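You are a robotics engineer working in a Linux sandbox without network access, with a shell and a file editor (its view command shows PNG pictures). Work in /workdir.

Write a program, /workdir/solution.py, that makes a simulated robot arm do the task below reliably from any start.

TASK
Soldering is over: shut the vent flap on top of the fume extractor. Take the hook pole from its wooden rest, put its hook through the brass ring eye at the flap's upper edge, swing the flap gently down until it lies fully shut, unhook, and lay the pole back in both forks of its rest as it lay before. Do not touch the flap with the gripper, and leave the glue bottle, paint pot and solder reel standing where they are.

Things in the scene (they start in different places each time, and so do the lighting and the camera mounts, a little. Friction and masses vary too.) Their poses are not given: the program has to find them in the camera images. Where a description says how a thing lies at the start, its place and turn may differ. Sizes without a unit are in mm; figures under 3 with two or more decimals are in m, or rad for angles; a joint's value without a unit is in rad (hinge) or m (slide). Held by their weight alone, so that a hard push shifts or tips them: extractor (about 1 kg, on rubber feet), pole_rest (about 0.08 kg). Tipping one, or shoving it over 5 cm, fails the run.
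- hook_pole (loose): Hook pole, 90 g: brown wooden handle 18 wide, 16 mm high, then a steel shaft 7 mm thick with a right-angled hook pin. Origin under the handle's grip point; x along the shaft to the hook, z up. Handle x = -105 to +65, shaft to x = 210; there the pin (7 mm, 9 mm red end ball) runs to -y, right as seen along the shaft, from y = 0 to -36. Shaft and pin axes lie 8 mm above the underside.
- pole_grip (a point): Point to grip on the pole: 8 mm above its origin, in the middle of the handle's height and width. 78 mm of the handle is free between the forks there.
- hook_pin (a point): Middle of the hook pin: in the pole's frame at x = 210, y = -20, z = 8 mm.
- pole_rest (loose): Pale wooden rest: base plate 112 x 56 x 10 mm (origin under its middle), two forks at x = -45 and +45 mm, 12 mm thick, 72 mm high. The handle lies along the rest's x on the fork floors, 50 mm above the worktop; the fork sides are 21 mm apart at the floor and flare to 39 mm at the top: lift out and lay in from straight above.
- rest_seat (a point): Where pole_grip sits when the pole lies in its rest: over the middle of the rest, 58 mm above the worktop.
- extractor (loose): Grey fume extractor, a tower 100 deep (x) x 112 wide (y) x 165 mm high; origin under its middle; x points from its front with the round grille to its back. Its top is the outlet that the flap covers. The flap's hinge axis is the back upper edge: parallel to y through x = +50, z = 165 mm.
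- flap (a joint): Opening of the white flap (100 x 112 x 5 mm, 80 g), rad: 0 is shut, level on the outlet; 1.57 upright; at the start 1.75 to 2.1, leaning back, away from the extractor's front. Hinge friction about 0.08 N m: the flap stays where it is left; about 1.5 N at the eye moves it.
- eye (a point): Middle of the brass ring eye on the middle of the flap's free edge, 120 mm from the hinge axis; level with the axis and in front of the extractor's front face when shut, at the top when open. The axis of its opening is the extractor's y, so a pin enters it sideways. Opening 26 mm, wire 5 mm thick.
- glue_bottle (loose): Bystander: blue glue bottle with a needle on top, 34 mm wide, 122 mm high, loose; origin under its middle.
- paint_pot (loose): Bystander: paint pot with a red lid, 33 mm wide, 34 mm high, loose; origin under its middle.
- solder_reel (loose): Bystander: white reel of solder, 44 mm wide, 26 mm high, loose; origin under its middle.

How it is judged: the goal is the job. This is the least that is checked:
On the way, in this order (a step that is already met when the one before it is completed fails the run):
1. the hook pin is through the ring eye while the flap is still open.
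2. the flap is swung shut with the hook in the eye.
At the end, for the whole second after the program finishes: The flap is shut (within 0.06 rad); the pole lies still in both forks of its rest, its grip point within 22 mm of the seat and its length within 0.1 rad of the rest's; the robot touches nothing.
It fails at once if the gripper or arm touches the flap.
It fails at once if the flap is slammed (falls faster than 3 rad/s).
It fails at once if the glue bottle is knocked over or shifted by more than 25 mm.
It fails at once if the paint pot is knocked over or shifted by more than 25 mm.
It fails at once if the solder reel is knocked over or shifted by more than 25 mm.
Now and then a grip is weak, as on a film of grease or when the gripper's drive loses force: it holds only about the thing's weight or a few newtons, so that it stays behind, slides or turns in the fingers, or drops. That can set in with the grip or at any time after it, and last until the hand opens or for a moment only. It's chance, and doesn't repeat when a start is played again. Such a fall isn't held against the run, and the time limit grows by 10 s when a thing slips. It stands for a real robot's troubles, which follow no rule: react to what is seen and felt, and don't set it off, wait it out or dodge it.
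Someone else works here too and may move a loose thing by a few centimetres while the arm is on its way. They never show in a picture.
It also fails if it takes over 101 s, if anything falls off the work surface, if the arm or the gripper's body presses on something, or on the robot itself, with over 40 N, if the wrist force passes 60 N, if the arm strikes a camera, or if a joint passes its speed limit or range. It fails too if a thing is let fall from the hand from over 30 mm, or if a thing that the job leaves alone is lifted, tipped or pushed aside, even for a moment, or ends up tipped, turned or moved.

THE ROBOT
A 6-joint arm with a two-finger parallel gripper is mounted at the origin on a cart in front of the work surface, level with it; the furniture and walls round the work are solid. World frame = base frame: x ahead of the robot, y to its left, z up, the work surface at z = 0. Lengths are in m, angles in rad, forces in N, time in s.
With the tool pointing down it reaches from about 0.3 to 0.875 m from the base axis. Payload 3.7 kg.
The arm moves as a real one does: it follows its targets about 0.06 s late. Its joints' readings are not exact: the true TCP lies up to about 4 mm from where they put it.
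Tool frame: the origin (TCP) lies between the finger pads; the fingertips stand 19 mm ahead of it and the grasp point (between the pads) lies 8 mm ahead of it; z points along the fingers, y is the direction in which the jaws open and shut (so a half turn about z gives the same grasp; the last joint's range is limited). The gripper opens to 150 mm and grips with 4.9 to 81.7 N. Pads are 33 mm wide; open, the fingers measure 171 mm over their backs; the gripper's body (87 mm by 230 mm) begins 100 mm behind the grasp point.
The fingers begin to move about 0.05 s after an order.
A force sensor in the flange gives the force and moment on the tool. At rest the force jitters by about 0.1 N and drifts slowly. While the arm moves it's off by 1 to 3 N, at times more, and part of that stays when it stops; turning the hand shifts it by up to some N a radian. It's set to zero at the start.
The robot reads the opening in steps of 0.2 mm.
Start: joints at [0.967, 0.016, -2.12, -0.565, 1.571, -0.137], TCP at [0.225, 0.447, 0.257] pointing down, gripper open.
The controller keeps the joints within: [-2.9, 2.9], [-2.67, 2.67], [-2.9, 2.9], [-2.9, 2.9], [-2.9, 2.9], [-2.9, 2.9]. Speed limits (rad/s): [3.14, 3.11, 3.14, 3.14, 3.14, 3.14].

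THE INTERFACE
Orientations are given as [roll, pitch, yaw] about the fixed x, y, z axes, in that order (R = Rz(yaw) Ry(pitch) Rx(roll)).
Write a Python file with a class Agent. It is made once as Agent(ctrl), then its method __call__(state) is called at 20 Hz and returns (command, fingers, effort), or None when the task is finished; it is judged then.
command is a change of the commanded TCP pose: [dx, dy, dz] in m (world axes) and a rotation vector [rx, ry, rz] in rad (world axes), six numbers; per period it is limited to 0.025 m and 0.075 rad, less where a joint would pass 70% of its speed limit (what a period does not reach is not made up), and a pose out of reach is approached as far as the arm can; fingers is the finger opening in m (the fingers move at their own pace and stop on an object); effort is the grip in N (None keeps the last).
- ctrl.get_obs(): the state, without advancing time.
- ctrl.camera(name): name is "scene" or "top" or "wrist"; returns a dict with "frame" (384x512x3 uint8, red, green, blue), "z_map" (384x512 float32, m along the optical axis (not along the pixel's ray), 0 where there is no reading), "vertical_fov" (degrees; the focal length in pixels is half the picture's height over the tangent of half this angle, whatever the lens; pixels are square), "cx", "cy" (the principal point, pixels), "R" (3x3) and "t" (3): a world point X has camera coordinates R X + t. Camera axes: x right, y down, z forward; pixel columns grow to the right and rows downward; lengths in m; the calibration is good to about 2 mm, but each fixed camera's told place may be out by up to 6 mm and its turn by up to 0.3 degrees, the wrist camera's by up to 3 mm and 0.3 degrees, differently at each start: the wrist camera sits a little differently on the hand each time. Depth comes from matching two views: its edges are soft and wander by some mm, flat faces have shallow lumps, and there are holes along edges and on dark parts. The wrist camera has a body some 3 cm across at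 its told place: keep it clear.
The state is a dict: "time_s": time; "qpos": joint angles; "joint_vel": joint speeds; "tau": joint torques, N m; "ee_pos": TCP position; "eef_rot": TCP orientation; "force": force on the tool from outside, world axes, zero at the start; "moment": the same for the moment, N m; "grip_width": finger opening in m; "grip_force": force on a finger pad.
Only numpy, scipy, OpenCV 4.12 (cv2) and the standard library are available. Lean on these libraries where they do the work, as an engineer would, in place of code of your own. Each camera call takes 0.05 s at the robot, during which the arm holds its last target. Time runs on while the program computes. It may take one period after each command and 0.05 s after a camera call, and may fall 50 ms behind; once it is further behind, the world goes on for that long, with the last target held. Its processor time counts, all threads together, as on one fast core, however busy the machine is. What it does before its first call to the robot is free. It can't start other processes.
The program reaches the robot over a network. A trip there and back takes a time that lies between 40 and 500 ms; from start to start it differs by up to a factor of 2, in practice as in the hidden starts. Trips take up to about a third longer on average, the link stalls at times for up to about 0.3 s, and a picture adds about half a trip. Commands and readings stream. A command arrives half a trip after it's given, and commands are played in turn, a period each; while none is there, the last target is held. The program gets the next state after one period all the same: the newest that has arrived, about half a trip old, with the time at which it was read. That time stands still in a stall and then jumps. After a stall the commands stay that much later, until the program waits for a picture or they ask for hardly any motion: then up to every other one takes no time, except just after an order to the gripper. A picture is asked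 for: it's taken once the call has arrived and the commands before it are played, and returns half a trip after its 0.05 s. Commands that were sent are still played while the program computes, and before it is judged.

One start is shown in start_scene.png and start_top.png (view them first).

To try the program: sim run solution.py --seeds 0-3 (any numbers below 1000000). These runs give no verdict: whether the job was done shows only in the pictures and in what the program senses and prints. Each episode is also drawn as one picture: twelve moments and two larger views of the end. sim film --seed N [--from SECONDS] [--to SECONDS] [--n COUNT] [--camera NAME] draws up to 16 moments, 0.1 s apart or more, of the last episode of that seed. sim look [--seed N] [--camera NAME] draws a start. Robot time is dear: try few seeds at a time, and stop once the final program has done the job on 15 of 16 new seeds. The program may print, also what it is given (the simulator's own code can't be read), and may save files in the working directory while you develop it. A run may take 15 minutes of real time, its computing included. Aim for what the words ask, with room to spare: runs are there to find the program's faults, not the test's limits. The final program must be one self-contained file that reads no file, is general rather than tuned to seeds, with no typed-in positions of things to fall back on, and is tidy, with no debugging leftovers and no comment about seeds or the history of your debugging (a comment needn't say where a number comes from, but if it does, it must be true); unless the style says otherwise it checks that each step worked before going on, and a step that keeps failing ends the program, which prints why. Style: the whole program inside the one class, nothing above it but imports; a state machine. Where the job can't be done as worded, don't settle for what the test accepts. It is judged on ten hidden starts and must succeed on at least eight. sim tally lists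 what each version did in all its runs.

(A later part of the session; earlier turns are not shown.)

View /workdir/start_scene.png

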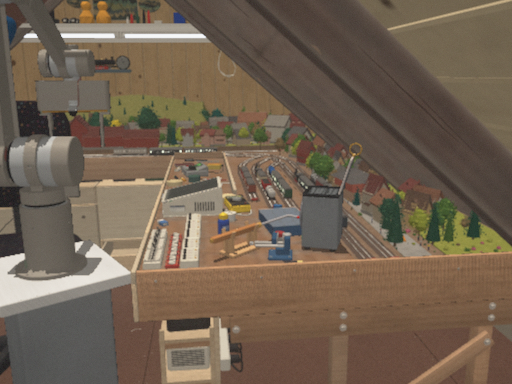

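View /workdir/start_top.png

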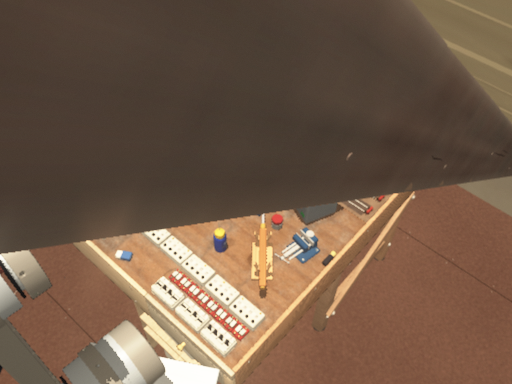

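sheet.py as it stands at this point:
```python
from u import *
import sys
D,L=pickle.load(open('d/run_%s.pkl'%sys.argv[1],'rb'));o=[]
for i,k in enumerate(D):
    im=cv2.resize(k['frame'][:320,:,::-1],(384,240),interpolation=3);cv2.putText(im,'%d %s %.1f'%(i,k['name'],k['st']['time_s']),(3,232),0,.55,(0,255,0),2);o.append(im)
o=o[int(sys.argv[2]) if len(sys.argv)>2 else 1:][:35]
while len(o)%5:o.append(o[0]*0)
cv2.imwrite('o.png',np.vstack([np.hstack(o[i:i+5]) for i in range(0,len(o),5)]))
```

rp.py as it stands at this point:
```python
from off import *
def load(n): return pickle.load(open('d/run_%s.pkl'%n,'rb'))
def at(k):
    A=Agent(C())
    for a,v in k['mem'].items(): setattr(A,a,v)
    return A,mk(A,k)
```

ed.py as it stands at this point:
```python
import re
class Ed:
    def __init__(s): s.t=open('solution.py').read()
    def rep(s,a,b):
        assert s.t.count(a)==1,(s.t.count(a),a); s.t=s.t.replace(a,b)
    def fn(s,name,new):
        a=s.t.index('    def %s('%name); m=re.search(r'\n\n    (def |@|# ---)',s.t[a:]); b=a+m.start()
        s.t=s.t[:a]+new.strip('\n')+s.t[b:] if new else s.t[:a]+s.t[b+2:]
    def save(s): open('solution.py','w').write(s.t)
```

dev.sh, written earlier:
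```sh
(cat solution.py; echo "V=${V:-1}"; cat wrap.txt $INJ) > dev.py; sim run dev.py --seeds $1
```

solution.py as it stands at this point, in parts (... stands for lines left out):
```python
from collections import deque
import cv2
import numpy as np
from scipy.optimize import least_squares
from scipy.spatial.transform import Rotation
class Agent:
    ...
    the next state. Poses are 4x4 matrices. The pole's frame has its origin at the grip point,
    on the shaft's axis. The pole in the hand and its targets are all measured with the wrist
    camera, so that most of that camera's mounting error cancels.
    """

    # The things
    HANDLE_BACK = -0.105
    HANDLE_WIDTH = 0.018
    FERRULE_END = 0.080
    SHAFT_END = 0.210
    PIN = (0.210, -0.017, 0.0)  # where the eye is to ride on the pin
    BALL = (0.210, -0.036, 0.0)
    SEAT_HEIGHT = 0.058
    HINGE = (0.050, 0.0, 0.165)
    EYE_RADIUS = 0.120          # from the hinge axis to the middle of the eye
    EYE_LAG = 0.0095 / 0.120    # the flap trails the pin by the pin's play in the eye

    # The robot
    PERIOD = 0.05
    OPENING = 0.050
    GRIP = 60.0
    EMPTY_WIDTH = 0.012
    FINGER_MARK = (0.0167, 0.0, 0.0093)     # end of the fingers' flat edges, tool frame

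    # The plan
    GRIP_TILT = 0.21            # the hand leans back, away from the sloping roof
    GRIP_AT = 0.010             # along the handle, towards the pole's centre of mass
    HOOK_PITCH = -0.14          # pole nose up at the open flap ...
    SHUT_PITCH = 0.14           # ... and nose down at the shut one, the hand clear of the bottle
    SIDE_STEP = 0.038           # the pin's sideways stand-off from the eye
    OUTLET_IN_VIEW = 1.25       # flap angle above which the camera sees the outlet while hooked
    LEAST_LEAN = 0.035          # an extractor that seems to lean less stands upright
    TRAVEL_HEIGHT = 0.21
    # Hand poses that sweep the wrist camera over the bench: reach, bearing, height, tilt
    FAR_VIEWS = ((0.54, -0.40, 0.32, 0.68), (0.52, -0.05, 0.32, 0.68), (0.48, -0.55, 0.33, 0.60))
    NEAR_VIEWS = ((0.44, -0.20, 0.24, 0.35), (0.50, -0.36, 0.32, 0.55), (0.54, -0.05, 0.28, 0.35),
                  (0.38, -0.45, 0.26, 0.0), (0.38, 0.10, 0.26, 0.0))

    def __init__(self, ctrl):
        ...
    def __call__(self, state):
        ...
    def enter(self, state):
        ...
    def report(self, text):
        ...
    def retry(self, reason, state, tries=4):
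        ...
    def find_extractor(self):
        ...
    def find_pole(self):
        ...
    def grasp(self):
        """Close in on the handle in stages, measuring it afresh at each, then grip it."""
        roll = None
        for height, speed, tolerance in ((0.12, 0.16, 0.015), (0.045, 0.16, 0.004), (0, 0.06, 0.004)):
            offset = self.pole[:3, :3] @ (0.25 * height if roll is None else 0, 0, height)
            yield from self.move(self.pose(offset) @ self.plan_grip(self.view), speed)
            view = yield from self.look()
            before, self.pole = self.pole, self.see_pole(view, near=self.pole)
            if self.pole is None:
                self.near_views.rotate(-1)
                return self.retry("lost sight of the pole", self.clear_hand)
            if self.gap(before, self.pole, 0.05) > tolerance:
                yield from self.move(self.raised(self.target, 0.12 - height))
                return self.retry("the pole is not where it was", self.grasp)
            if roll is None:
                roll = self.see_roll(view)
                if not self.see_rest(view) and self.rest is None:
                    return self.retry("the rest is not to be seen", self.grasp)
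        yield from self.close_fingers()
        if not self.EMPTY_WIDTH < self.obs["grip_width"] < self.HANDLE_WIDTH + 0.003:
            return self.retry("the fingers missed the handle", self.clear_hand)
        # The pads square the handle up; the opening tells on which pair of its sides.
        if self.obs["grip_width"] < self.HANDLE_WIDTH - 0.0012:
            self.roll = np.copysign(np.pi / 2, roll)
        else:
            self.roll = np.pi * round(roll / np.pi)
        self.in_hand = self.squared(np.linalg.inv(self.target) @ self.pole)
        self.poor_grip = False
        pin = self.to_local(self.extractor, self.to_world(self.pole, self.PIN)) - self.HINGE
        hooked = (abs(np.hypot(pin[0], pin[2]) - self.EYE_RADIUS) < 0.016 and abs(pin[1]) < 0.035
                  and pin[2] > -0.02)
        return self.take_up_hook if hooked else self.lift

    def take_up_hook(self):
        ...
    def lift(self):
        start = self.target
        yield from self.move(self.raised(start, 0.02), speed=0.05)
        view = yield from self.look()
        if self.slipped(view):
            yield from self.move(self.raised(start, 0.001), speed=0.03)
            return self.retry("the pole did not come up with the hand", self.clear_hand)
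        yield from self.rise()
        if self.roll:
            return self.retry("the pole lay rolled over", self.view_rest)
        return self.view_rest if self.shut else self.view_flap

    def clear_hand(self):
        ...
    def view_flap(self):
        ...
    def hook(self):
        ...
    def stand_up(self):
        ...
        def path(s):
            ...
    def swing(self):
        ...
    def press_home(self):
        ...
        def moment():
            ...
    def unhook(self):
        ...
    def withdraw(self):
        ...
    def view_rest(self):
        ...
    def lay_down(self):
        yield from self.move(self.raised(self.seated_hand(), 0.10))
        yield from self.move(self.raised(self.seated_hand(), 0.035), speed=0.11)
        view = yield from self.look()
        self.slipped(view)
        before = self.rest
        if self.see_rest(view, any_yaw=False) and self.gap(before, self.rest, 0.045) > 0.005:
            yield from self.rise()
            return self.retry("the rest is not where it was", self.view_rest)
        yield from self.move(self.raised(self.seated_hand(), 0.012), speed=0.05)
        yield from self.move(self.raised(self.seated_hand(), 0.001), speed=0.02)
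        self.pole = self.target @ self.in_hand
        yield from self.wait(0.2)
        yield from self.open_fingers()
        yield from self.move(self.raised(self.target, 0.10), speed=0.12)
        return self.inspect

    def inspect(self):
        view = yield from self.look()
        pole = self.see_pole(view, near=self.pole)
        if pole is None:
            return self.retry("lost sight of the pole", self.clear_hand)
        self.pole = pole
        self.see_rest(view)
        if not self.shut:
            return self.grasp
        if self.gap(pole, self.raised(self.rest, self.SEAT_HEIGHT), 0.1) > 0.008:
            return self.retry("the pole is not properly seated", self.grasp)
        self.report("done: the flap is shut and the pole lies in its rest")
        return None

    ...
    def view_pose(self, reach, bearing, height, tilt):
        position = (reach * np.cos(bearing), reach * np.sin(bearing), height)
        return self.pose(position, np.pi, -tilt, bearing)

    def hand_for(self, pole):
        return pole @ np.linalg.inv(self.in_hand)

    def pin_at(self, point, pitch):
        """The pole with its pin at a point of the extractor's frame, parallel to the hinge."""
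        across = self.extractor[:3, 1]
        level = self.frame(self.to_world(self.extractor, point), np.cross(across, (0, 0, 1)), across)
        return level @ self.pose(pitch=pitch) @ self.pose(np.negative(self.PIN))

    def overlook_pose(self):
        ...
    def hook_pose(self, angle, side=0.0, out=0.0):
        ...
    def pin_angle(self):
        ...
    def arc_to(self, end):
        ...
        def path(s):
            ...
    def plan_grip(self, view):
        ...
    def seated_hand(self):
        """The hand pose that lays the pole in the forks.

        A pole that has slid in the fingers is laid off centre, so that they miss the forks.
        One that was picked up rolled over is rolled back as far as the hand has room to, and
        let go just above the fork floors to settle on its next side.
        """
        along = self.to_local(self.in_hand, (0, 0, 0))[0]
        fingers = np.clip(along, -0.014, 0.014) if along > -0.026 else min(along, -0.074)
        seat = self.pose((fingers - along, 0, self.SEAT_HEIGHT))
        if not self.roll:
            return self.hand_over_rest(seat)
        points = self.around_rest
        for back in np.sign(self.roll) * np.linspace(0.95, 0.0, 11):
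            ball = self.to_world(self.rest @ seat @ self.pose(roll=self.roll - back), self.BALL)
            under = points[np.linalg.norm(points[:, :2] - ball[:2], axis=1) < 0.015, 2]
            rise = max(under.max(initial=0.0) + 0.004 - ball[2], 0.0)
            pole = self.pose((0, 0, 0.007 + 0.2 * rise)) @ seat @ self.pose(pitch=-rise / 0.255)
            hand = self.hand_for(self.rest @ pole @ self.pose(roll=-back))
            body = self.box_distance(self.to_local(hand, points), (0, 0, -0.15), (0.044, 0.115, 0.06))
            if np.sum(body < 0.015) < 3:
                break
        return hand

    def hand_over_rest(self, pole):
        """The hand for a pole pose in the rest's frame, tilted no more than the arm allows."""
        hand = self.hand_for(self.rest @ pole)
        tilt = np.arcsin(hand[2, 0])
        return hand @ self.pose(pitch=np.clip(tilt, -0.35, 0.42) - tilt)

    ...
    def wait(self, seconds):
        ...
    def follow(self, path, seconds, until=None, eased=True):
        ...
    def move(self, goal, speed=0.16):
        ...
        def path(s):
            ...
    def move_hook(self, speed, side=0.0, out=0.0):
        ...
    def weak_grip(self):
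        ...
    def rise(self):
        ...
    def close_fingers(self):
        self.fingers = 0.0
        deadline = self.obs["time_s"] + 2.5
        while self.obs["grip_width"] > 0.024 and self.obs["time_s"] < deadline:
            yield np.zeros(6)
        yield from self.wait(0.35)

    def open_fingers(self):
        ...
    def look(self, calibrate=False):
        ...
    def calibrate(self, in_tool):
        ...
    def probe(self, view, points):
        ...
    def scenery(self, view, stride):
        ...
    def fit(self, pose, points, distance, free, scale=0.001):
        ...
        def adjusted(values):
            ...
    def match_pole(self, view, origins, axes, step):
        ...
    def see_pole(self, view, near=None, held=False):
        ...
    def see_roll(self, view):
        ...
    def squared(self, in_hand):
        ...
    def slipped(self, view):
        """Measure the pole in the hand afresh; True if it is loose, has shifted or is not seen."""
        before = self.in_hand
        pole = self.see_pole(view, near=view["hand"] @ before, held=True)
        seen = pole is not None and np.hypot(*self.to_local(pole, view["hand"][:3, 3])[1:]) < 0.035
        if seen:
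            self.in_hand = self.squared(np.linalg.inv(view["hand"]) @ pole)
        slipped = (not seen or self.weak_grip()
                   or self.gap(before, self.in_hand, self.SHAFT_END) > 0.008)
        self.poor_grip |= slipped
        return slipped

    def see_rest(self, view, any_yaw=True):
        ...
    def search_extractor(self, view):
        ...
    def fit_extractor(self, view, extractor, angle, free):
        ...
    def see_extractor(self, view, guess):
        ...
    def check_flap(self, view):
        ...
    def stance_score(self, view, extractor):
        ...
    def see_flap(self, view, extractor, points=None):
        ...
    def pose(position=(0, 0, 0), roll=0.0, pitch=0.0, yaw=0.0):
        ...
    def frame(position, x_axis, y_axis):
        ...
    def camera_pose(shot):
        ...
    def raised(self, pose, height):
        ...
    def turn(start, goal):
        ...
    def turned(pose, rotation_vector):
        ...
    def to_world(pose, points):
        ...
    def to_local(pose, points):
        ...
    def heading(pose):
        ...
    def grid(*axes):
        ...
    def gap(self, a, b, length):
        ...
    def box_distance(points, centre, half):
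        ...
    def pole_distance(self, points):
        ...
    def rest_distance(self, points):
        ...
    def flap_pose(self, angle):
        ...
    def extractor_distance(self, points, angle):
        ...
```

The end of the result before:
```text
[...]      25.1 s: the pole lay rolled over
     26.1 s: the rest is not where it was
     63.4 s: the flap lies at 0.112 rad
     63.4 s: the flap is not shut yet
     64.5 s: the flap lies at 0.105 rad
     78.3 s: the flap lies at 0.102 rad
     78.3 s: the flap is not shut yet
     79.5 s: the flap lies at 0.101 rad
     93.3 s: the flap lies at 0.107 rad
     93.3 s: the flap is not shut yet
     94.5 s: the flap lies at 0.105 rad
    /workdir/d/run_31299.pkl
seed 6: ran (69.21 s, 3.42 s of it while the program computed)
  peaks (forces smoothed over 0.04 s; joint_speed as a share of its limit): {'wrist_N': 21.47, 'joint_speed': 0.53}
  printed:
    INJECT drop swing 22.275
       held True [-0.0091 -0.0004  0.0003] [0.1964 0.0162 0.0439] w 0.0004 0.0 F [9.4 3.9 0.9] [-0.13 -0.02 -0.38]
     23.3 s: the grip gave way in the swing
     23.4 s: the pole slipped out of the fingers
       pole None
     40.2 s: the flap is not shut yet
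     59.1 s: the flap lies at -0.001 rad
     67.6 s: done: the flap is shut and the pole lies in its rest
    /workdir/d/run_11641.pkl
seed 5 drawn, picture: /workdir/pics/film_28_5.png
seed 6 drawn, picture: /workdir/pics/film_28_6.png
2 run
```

```bash
cd /workdir; python3 sheet.py 31299 6; cp o.png o2.png; python3 sheet.py 11641 9; python3 -c "
from rp import *
for n,I in ((31299,range(7,22)),(11641,range(11,22))):
  D,L=load(n)
  for i in I:
    k=D[i];A,v=at(k);r=None
    if A.in_hand is None:
        A.pole=A.see_pole(v,None if k['name']=='find_pole' else A.pole);r=A.pole is not None and round(A.see_roll(v),2)
    print(n,i,k['name'],s(A.pole),r,k['st']['eef_rot'],round(k['st']['grip_width'],4),A.flap)
F=np.array([l[0]['force'] for l in L]);d=np.linalg.norm(F[4:]-F[:-4],axis=1)
for i in np.flatnonzero(d>5): print(L[i+4][0]['time_s'],L[i+4][1],F[i+4],L[i+4][0]['grip_width'])
"
```

View /workdir/o2.png

View /workdir/o.png

```text
31299 7 find_pole [ 0.5653 -0.0781  0.062   0.      0.0864 -0.4309] 1.57 [-3.1408 -0.3491 -0.1988] 0.0499 1.770575761795044
31299 8 grasp [ 0.5638 -0.0776  0.0627  0.      0.088  -0.4288] 1.4 [-3.1405 -0.1222 -0.4307] 0.0499 1.770575761795044
31299 9 grasp [ 0.5648 -0.0785  0.0627  0.      0.0862 -0.4269] -0.0 [-3.1404 -0.1216 -0.4271] 0.0499 1.770575761795044
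31299 10 grasp [ 0.5644 -0.0782  0.0629  0.      0.0868 -0.4283] -0.0 [-3.1405 -0.1227 -0.4261] 0.0499 1.770575761795044
31299 11 lift [ 0.5644 -0.0778  0.0629 -0.      0.0871 -0.4325] None [-3.1406 -0.1237 -0.4257] 0.0156 1.770575761795044
31299 12 view_rest [ 0.5644 -0.0778  0.0629 -0.      0.0871 -0.4325] None [-3.1397 -0.0597 -0.6632] 0.0156 1.770575761795044
31299 13 view_rest [ 0.5644 -0.0778  0.0629 -0.      0.0871 -0.4325] None [-3.1402 -0.0588 -0.3427] 0.0156 1.770575761795044
31299 14 lay_down [ 0.5644 -0.0778  0.0629 -0.      0.0871 -0.4325] None [ 2.3673 -0.1848 -0.2068] 0.0156 1.770575761795044
31299 15 inspect [ 0.4991 -0.0567  0.0664  0.     -0.0434 -0.3705] 1.22 [ 2.3677 -0.178  -0.2113] 0.0499 1.770575761795044
31299 16 grasp [ 0.4988 -0.0578  0.068   0.     -0.0406 -0.3683] 1.05 [-3.141  -0.2516 -0.37  ] 0.0499 1.770575761795044
31299 17 grasp [ 0.4988 -0.0579  0.0681 -0.     -0.0415 -0.3741] -0.0 [-3.14   -0.2544 -0.3693] 0.0499 1.770575761795044
31299 18 grasp [ 0.4989 -0.0575  0.0683  0.     -0.0411 -0.3775] -0.0 [-3.1406 -0.2506 -0.3734] 0.0499 1.770575761795044
31299 19 lift [ 0.499  -0.0574  0.068   0.     -0.0428 -0.3779] None [-3.1407 -0.2512 -0.3735] 0.0193 1.770575761795044
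31299 20 view_flap [ 0.499  -0.0574  0.068   0.     -0.0428 -0.3779] None [ 3.1413 -0.6264 -1.0782] 0.0193 1.770575761795044
31299 21 hook [ 0.499  -0.0574  0.068   0.     -0.0428 -0.3779] None [ 3.1412 -0.3462 -1.0787] 0.0193 1.768812656402588
11641 11 find_pole None False [-3.1415 -0.3489 -0.2009] 0.0499 1.175825764019206
11641 12 find_pole [ 0.6091 -0.2391  0.0966  0.     -0.9683 -0.8018] -0.17 [-3.1412 -0.5493 -0.3606] 0.0499 1.175825764019206
11641 13 grasp [ 0.6089 -0.2387  0.0961 -0.     -0.9679 -0.8036] -0.0 [-3.1399 -0.7005 -0.8024] 0.0499 1.175825764019206
11641 14 grasp [ 0.6087 -0.2386  0.0966  0.     -0.9665 -0.8069] -0.0 [-3.1401 -0.7009 -0.8055] 0.0499 1.175825764019206
11641 15 grasp [ 0.6087 -0.2384  0.0968 -0.     -0.9664 -0.8107] -0.0 [-3.1414 -0.6987 -0.8074] 0.0499 1.175825764019206
11641 16 take_up_hook [ 0.6089 -0.2386  0.0971  0.     -0.9664 -0.8108] None [ 3.1408  0.1311 -1.0449] 0.0202 1.285703530616904
11641 17 withdraw [ 0.6089 -0.2386  0.0971  0.     -0.9664 -0.8108] None [-3.1397 -0.1529 -1.0479] 0.0202 1.285703530616904
11641 18 view_flap [ 0.6089 -0.2386  0.0971  0.     -0.9664 -0.8108] None [-3.1412 -0.1527 -1.0479] 0.0202 1.285703530616904
11641 19 hook [ 0.6089 -0.2386  0.0971  0.     -0.9664 -0.8108] None [ 3.1415  0.1324 -1.0474] 0.0202 1.285703530616904
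11641 20 swing [ 0.6089 -0.2386  0.0971  0.     -0.9664 -0.8108] None [ 3.1415  0.2246 -1.0452] 0.0202 1.285703530616904
11641 21 swing [ 0.6089 -0.2386  0.0971  0.     -0.9664 -0.8108] None [ 3.1415  0.3177 -1.0464] 0.0202 0.9310062469313116
1.1917  [ 5.3745 -3.2823  2.5561] 0.060326
1.25  [ 2.233  -2.1163 -0.0077] 0.053165
1.4083  [-2.3056  2.3786  0.4426] 0.050127
1.55  [ 3.2512 -1.161   3.281 ] 0.049909999999999996
1.5917  [ 0.6356 -1.6697  2.7256] 0.049909999999999996
65.5417 lay_down [-3.6541 -1.8986 21.7837] 0.020180999999999998
65.5917 lay_down [-3.4518 -1.6222 19.5169] 0.020180999999999998
65.6417 lay_down [-3.7663 -1.5054 20.1939] 0.020180999999999998
65.675 lay_down [-3.6916 -2.1281 19.3698] 0.020180999999999998
65.8917 lay_down [ 3.4    -4.1309  0.1793] 0.020832
65.9417 lay_down [ 1.5568 -3.4804 -1.2597] 0.026039999999999997
65.975 lay_down [ 2.1469 -4.2255 -0.7226] 0.031031
66.025 lay_down [ 1.692  -3.5578 -1.0776] 0.039277
```

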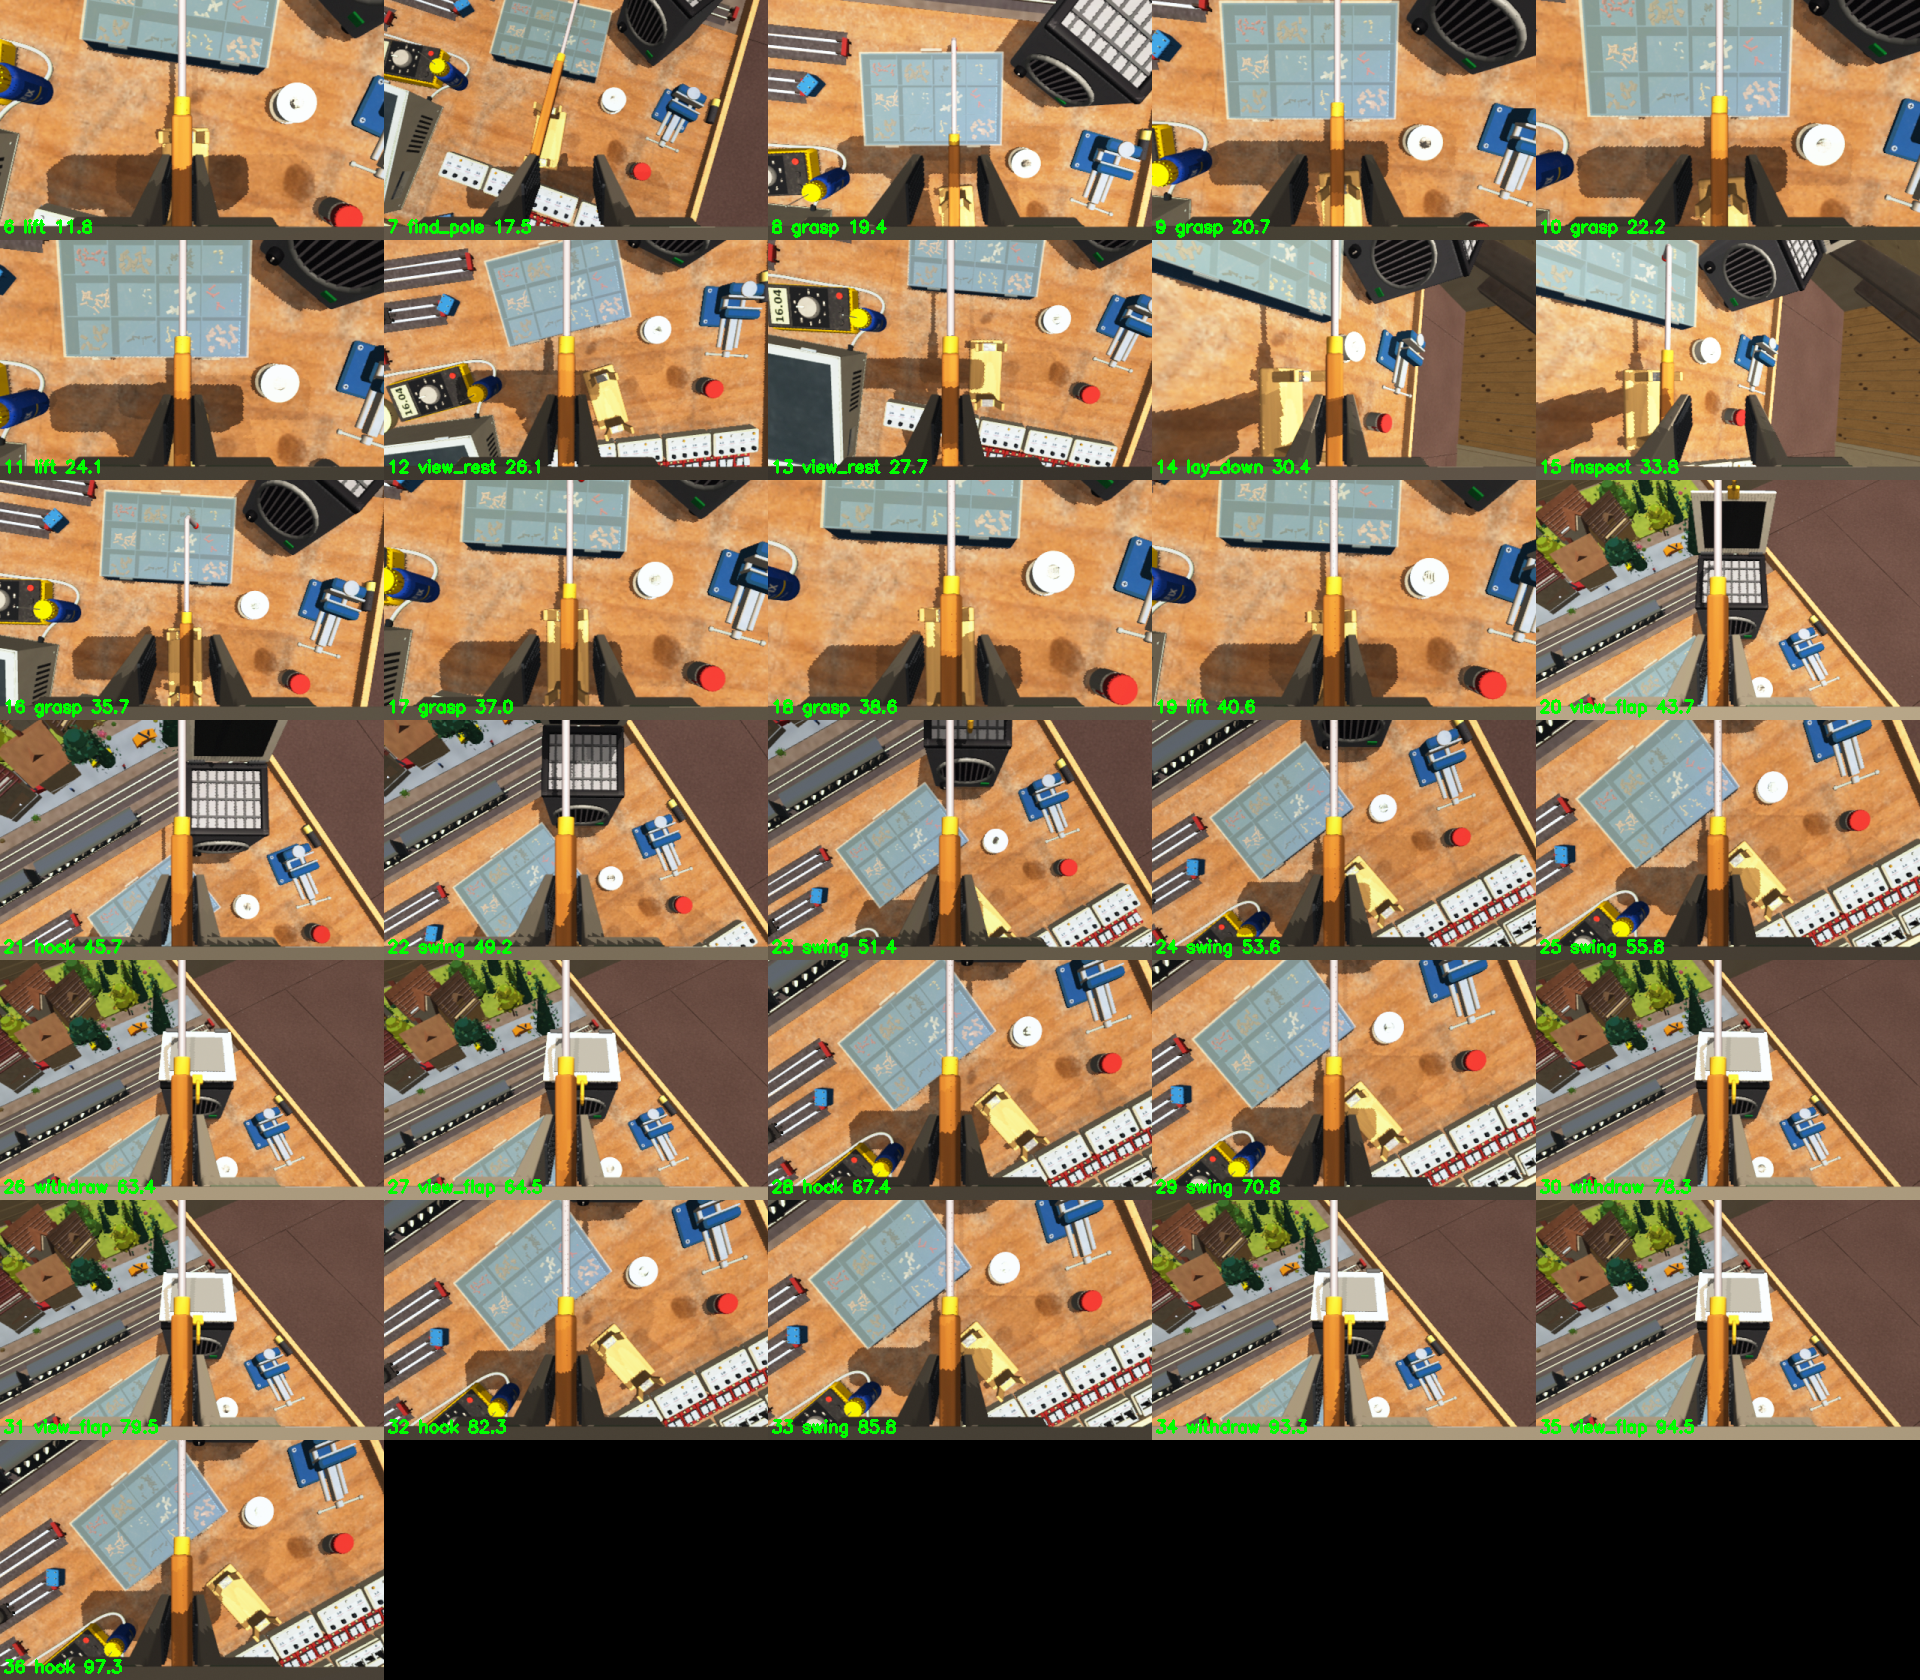

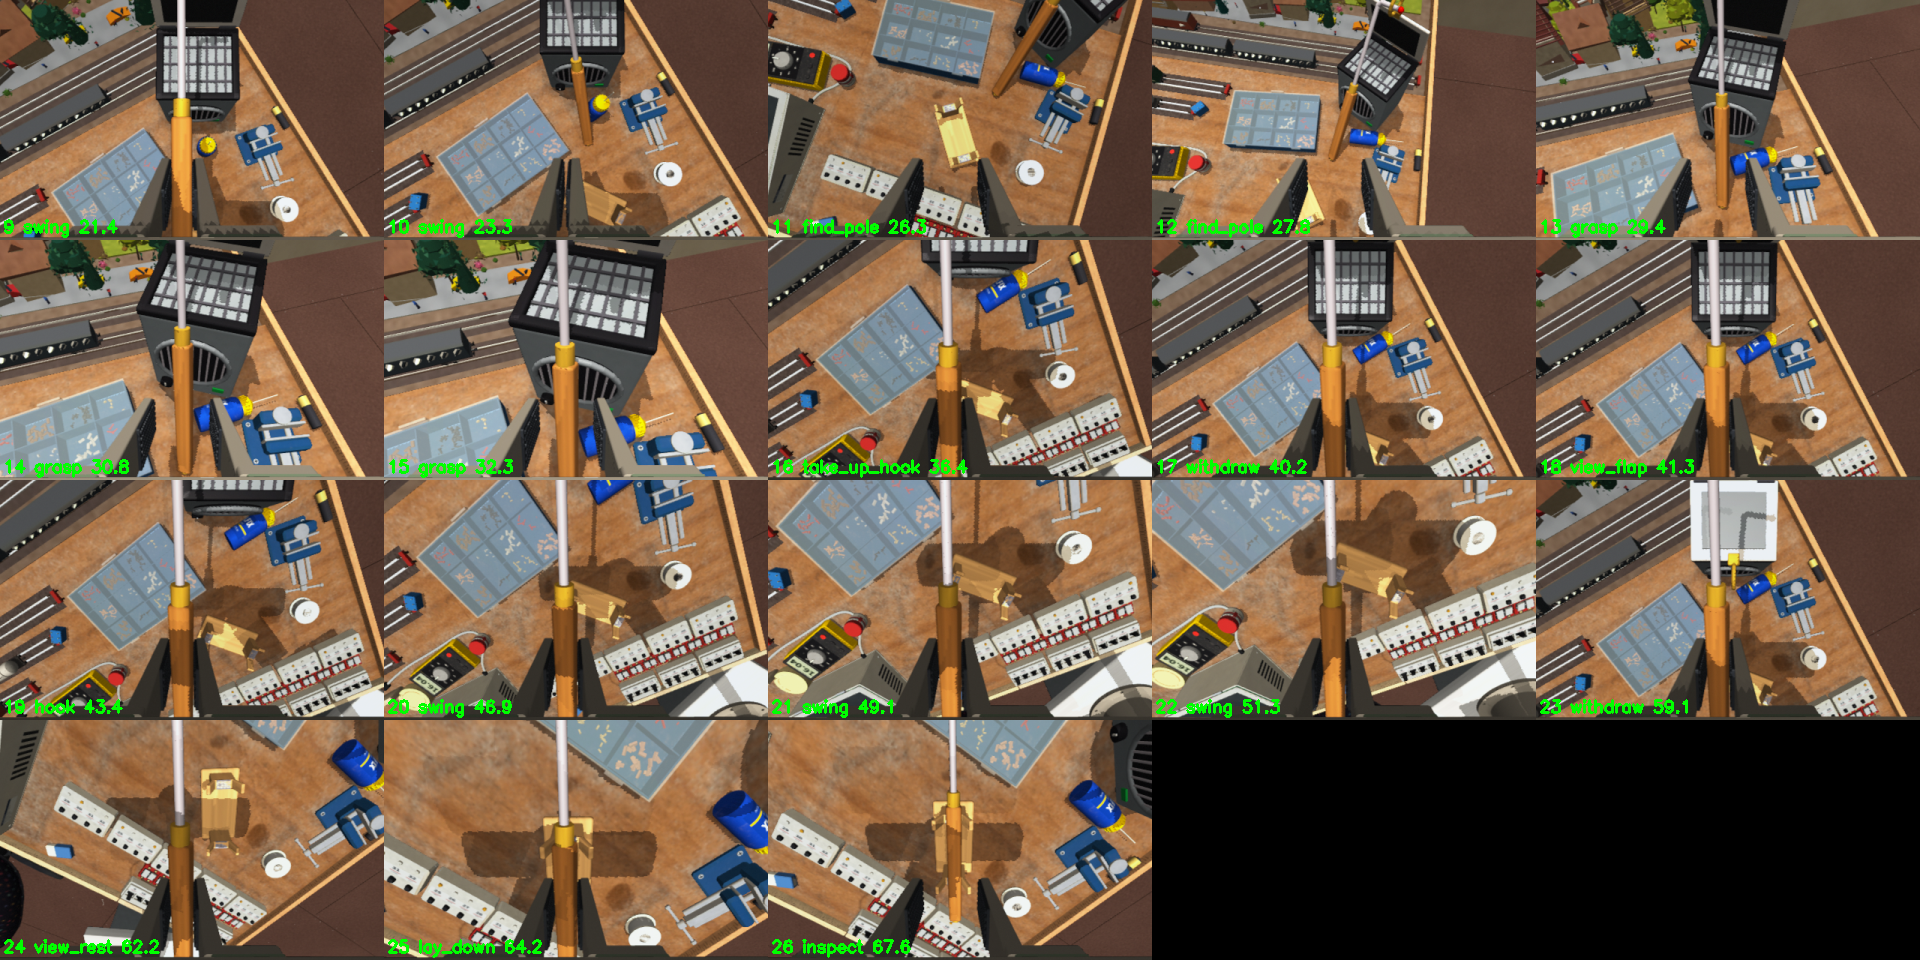

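```bash
cd /workdir; python3 - <<'E'
from ed import *
e=Ed()
a=e.t.index('        if not self.EMPTY_WIDTH < self.obs');b=e.t.index("        pin = self.to_local(self.extractor, self.to_world(self.pole")
e.t=e.t[:a]+'''        if not self.EMPTY_WIDTH < self.obs["grip_width"] < self.WIDEST_GRIP:
            return self.retry("the fingers missed the handle", self.clear_hand)
        self.roll = self.roll_between_pads(roll)
        self.in_hand = self.held_pose(np.linalg.inv(self.target) @ self.pole)
        self.poor_grip = self.in_hand[2, 0] < 0.05      # the hand would not lean from the roof
'''+e.t[b:]
e.rep("    HANDLE_WIDTH = 0.018\n","    HANDLE_SECTION = (0.018, 0.016)\n")
e.rep("    EMPTY_WIDTH = 0.012\n","    EMPTY_WIDTH = 0.012\n    WIDEST_GRIP = 0.025\n")
e.rep('self.obs["grip_width"] > 0.024 and','self.obs["grip_width"] > self.WIDEST_GRIP and')
e.rep("    TRAVEL_HEIGHT =","    MOST_ROLL = 0.3             # roll of the pole in the fingers that the hand can make up for\n    TRAVEL_HEIGHT =")
e.fn('squared','''
    def roll_between_pads(self, seen):
        """The pole's roll, near the seen one, at which the handle fills the fingers' opening."""
        rolls = np.radians(np.arange(-179, 181))
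        widths = np.abs(np.column_stack([np.cos(rolls), np.sin(rolls)])) @ self.HANDLE_SECTION
        misfit = np.abs(widths - self.obs["grip_width"])
        return rolls[np.argmin(misfit + 0.004 * np.arccos(np.cos(rolls - seen)))]

    def held_pose(self, in_hand):
        """A pole pose in the tool frame, given the roll that it has between the pads."""
        axis = in_hand[:3, 0]
        across = np.array([0, -1, 0]) + axis * axis[1]
        return self.frame(in_hand[:3, 3], axis, across) @ self.pose(roll=self.roll)
''')
e.rep("self.squared(","self.held_pose(")
e.rep('''        if self.roll:
            return self.retry("the pole lay rolled over", self.view_rest)
''','''        if self.poor_grip or self.rolled_over():
            return self.retry("the pole sits awkwardly in the hand", self.view_rest)
''')
e.rep("        if not self.roll:\n","        if not self.rolled_over():\n")
e.rep("self.pose(roll=-back))","self.pose(roll=self.roll - back))")
e.rep("np.linspace(0.95, 0.0, 11)","np.linspace(min(abs(self.roll), 1.0), 0.0, 21)")
e.rep("        hand = self.hand_for(self.rest @ pole)\n","        hand = self.hand_for(self.rest @ pole @ self.pose(roll=self.roll * self.rolled_over()))\n")
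e.rep('''    def pin_at''','''    def rolled_over(self):
        return abs(self.roll) > self.MOST_ROLL

    def pin_at''')
e.rep("        yield from self.move(self.raised(self.target, 0.10), speed=0.12)\n","        yield from self.move(self.raised(self.target, 0.14), speed=0.13)\n")
e.rep('''        if self.gap(pole, self.raised(self.rest, self.SEAT_HEIGHT), 0.1) > 0.008:
''','''        seat = self.raised(self.rest, self.SEAT_HEIGHT)
        if self.gap(pole, seat, 0.1) > 0.008 or abs(self.see_roll(view)) > 0.6:
''')
e.save()
E
INJ=inj.txt V=0 sh dev.sh 2-5
```

```text
seed 2: stopped at 83.96 s: the force at the wrist passed 60 N (83.96 s, 3.77 s of it while the program computed)
  peaks (forces smoothed over 0.04 s; joint_speed as a share of its limit): {'wrist_N': 61.26, 'joint_speed': 0.51}
  printed:
       held True [-0.0101 -0.0004  0.0004] [0.1953 0.0169 0.0441] w 0.0180 14.5 F [-2.7  3.8 -0.4] [ 0.01 -0.74  0.02]
     16.0 s: the grip gave way before hooking
       held True [-0.0093 -0.0005  0.0006] [0.1961 0.0173 0.0441] w 0.0180 14.5 F [-1.8  1.6  0.7] [-0.02 -0.05  0.03]
       held True [-0.0091 -0.0004  0.0006] [0.1962 0.0171 0.0443] w 0.0180 14.5 F [-2.5  1.3  0.6] [-0.01 -0.24  0.04]
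       held True [-0.0107 -0.0005  0.0003] [0.1948 0.017  0.0438] w 0.0180 13.7 F [-2.1  1.5  0.4] [-0.02 -0.25  0.04]
     32.5 s: the pole did not come up with the hand
    INJECT drop hook 46.5833
     47.5 s: the pole slipped out of the fingers
       pole None
     55.9 s: lost sight of the pole
       pole None
     64.8 s: lost sight of the pole
       pole None
     74.5 s: lost sight of the pole
seed 3: ran (54.7 s, 2.75 s of it while the program computed)
  peaks (forces smoothed over 0.04 s; joint_speed as a share of its limit): {'wrist_N': 3.7, 'joint_speed': 0.47}; upsets: ['extractor was moved 25 mm at 6.0 s']
  printed:
    INJECT drop lift 12.1583
     13.0 s: the pole slipped out of the fingers
     25.2 s: the extractor is not where it was
     45.0 s: the flap lies at -0.007 rad
     53.1 s: done: the flap is shut and the pole lies in its rest
    /workdir/d/run_18464.pkl
seed 4: ran (92.42 s, 4.73 s of it while the program computed)
  peaks (forces smoothed over 0.04 s; joint_speed as a share of its limit): {'wrist_N': 3.28, 'joint_speed': 0.51}
  printed:
    INJECT drop swing 27.4583
       held True [-0.0101 -0.0005  0.0004] [0.1954 0.0161 0.0438] w 0.0004 0.0 F [-3.  -6.7 -0.5] [ 0.18 -0.24  0.08]
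     28.7 s: the grip gave way in the swing
     28.8 s: the pole slipped out of the fingers
     40.2 s: the pole sits awkwardly in the hand
     57.8 s: the pole sits awkwardly in the hand
     74.2 s: the pole sits awkwardly in the hand
     90.7 s: giving up: the pole sits awkwardly in the hand (4 times)
    /workdir/d/run_10439.pkl
seed 5: ran (92.99 s, 2.92 s of it while the program computed)
  peaks (forces smoothed over 0.04 s; joint_speed as a share of its limit): {'wrist_N': 6.75, 'joint_speed': 0.38}
  printed:
    INJECT drop view_flap 13.6
     14.4 s: the pole slipped out of the fingers
     47.0 s: the flap lies at 0.267 rad
     47.0 s: the flap is not shut yet
     48.1 s: the flap lies at 0.271 rad
     61.9 s: the flap lies at 0.270 rad
     61.9 s: the flap is not shut yet
     63.1 s: the flap lies at 0.268 rad
     76.6 s: the flap lies at 0.269 rad
     76.6 s: the flap is not shut yet
     77.8 s: the flap lies at 0.273 rad
     91.4 s: the flap lies at 0.273 rad
     91.4 s: giving up: the flap is not shut yet (4 times)
    /workdir/d/run_31299.pkl
seed 2 drawn, picture: /workdir/pics/film_32_2.png
seed 3 drawn, picture: /workdir/pics/film_32_3.png
seed 4 drawn, picture: /workdir/pics/film_32_4.png
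seed 5 drawn, picture: /workdir/pics/film_32_5.png
4 run
```

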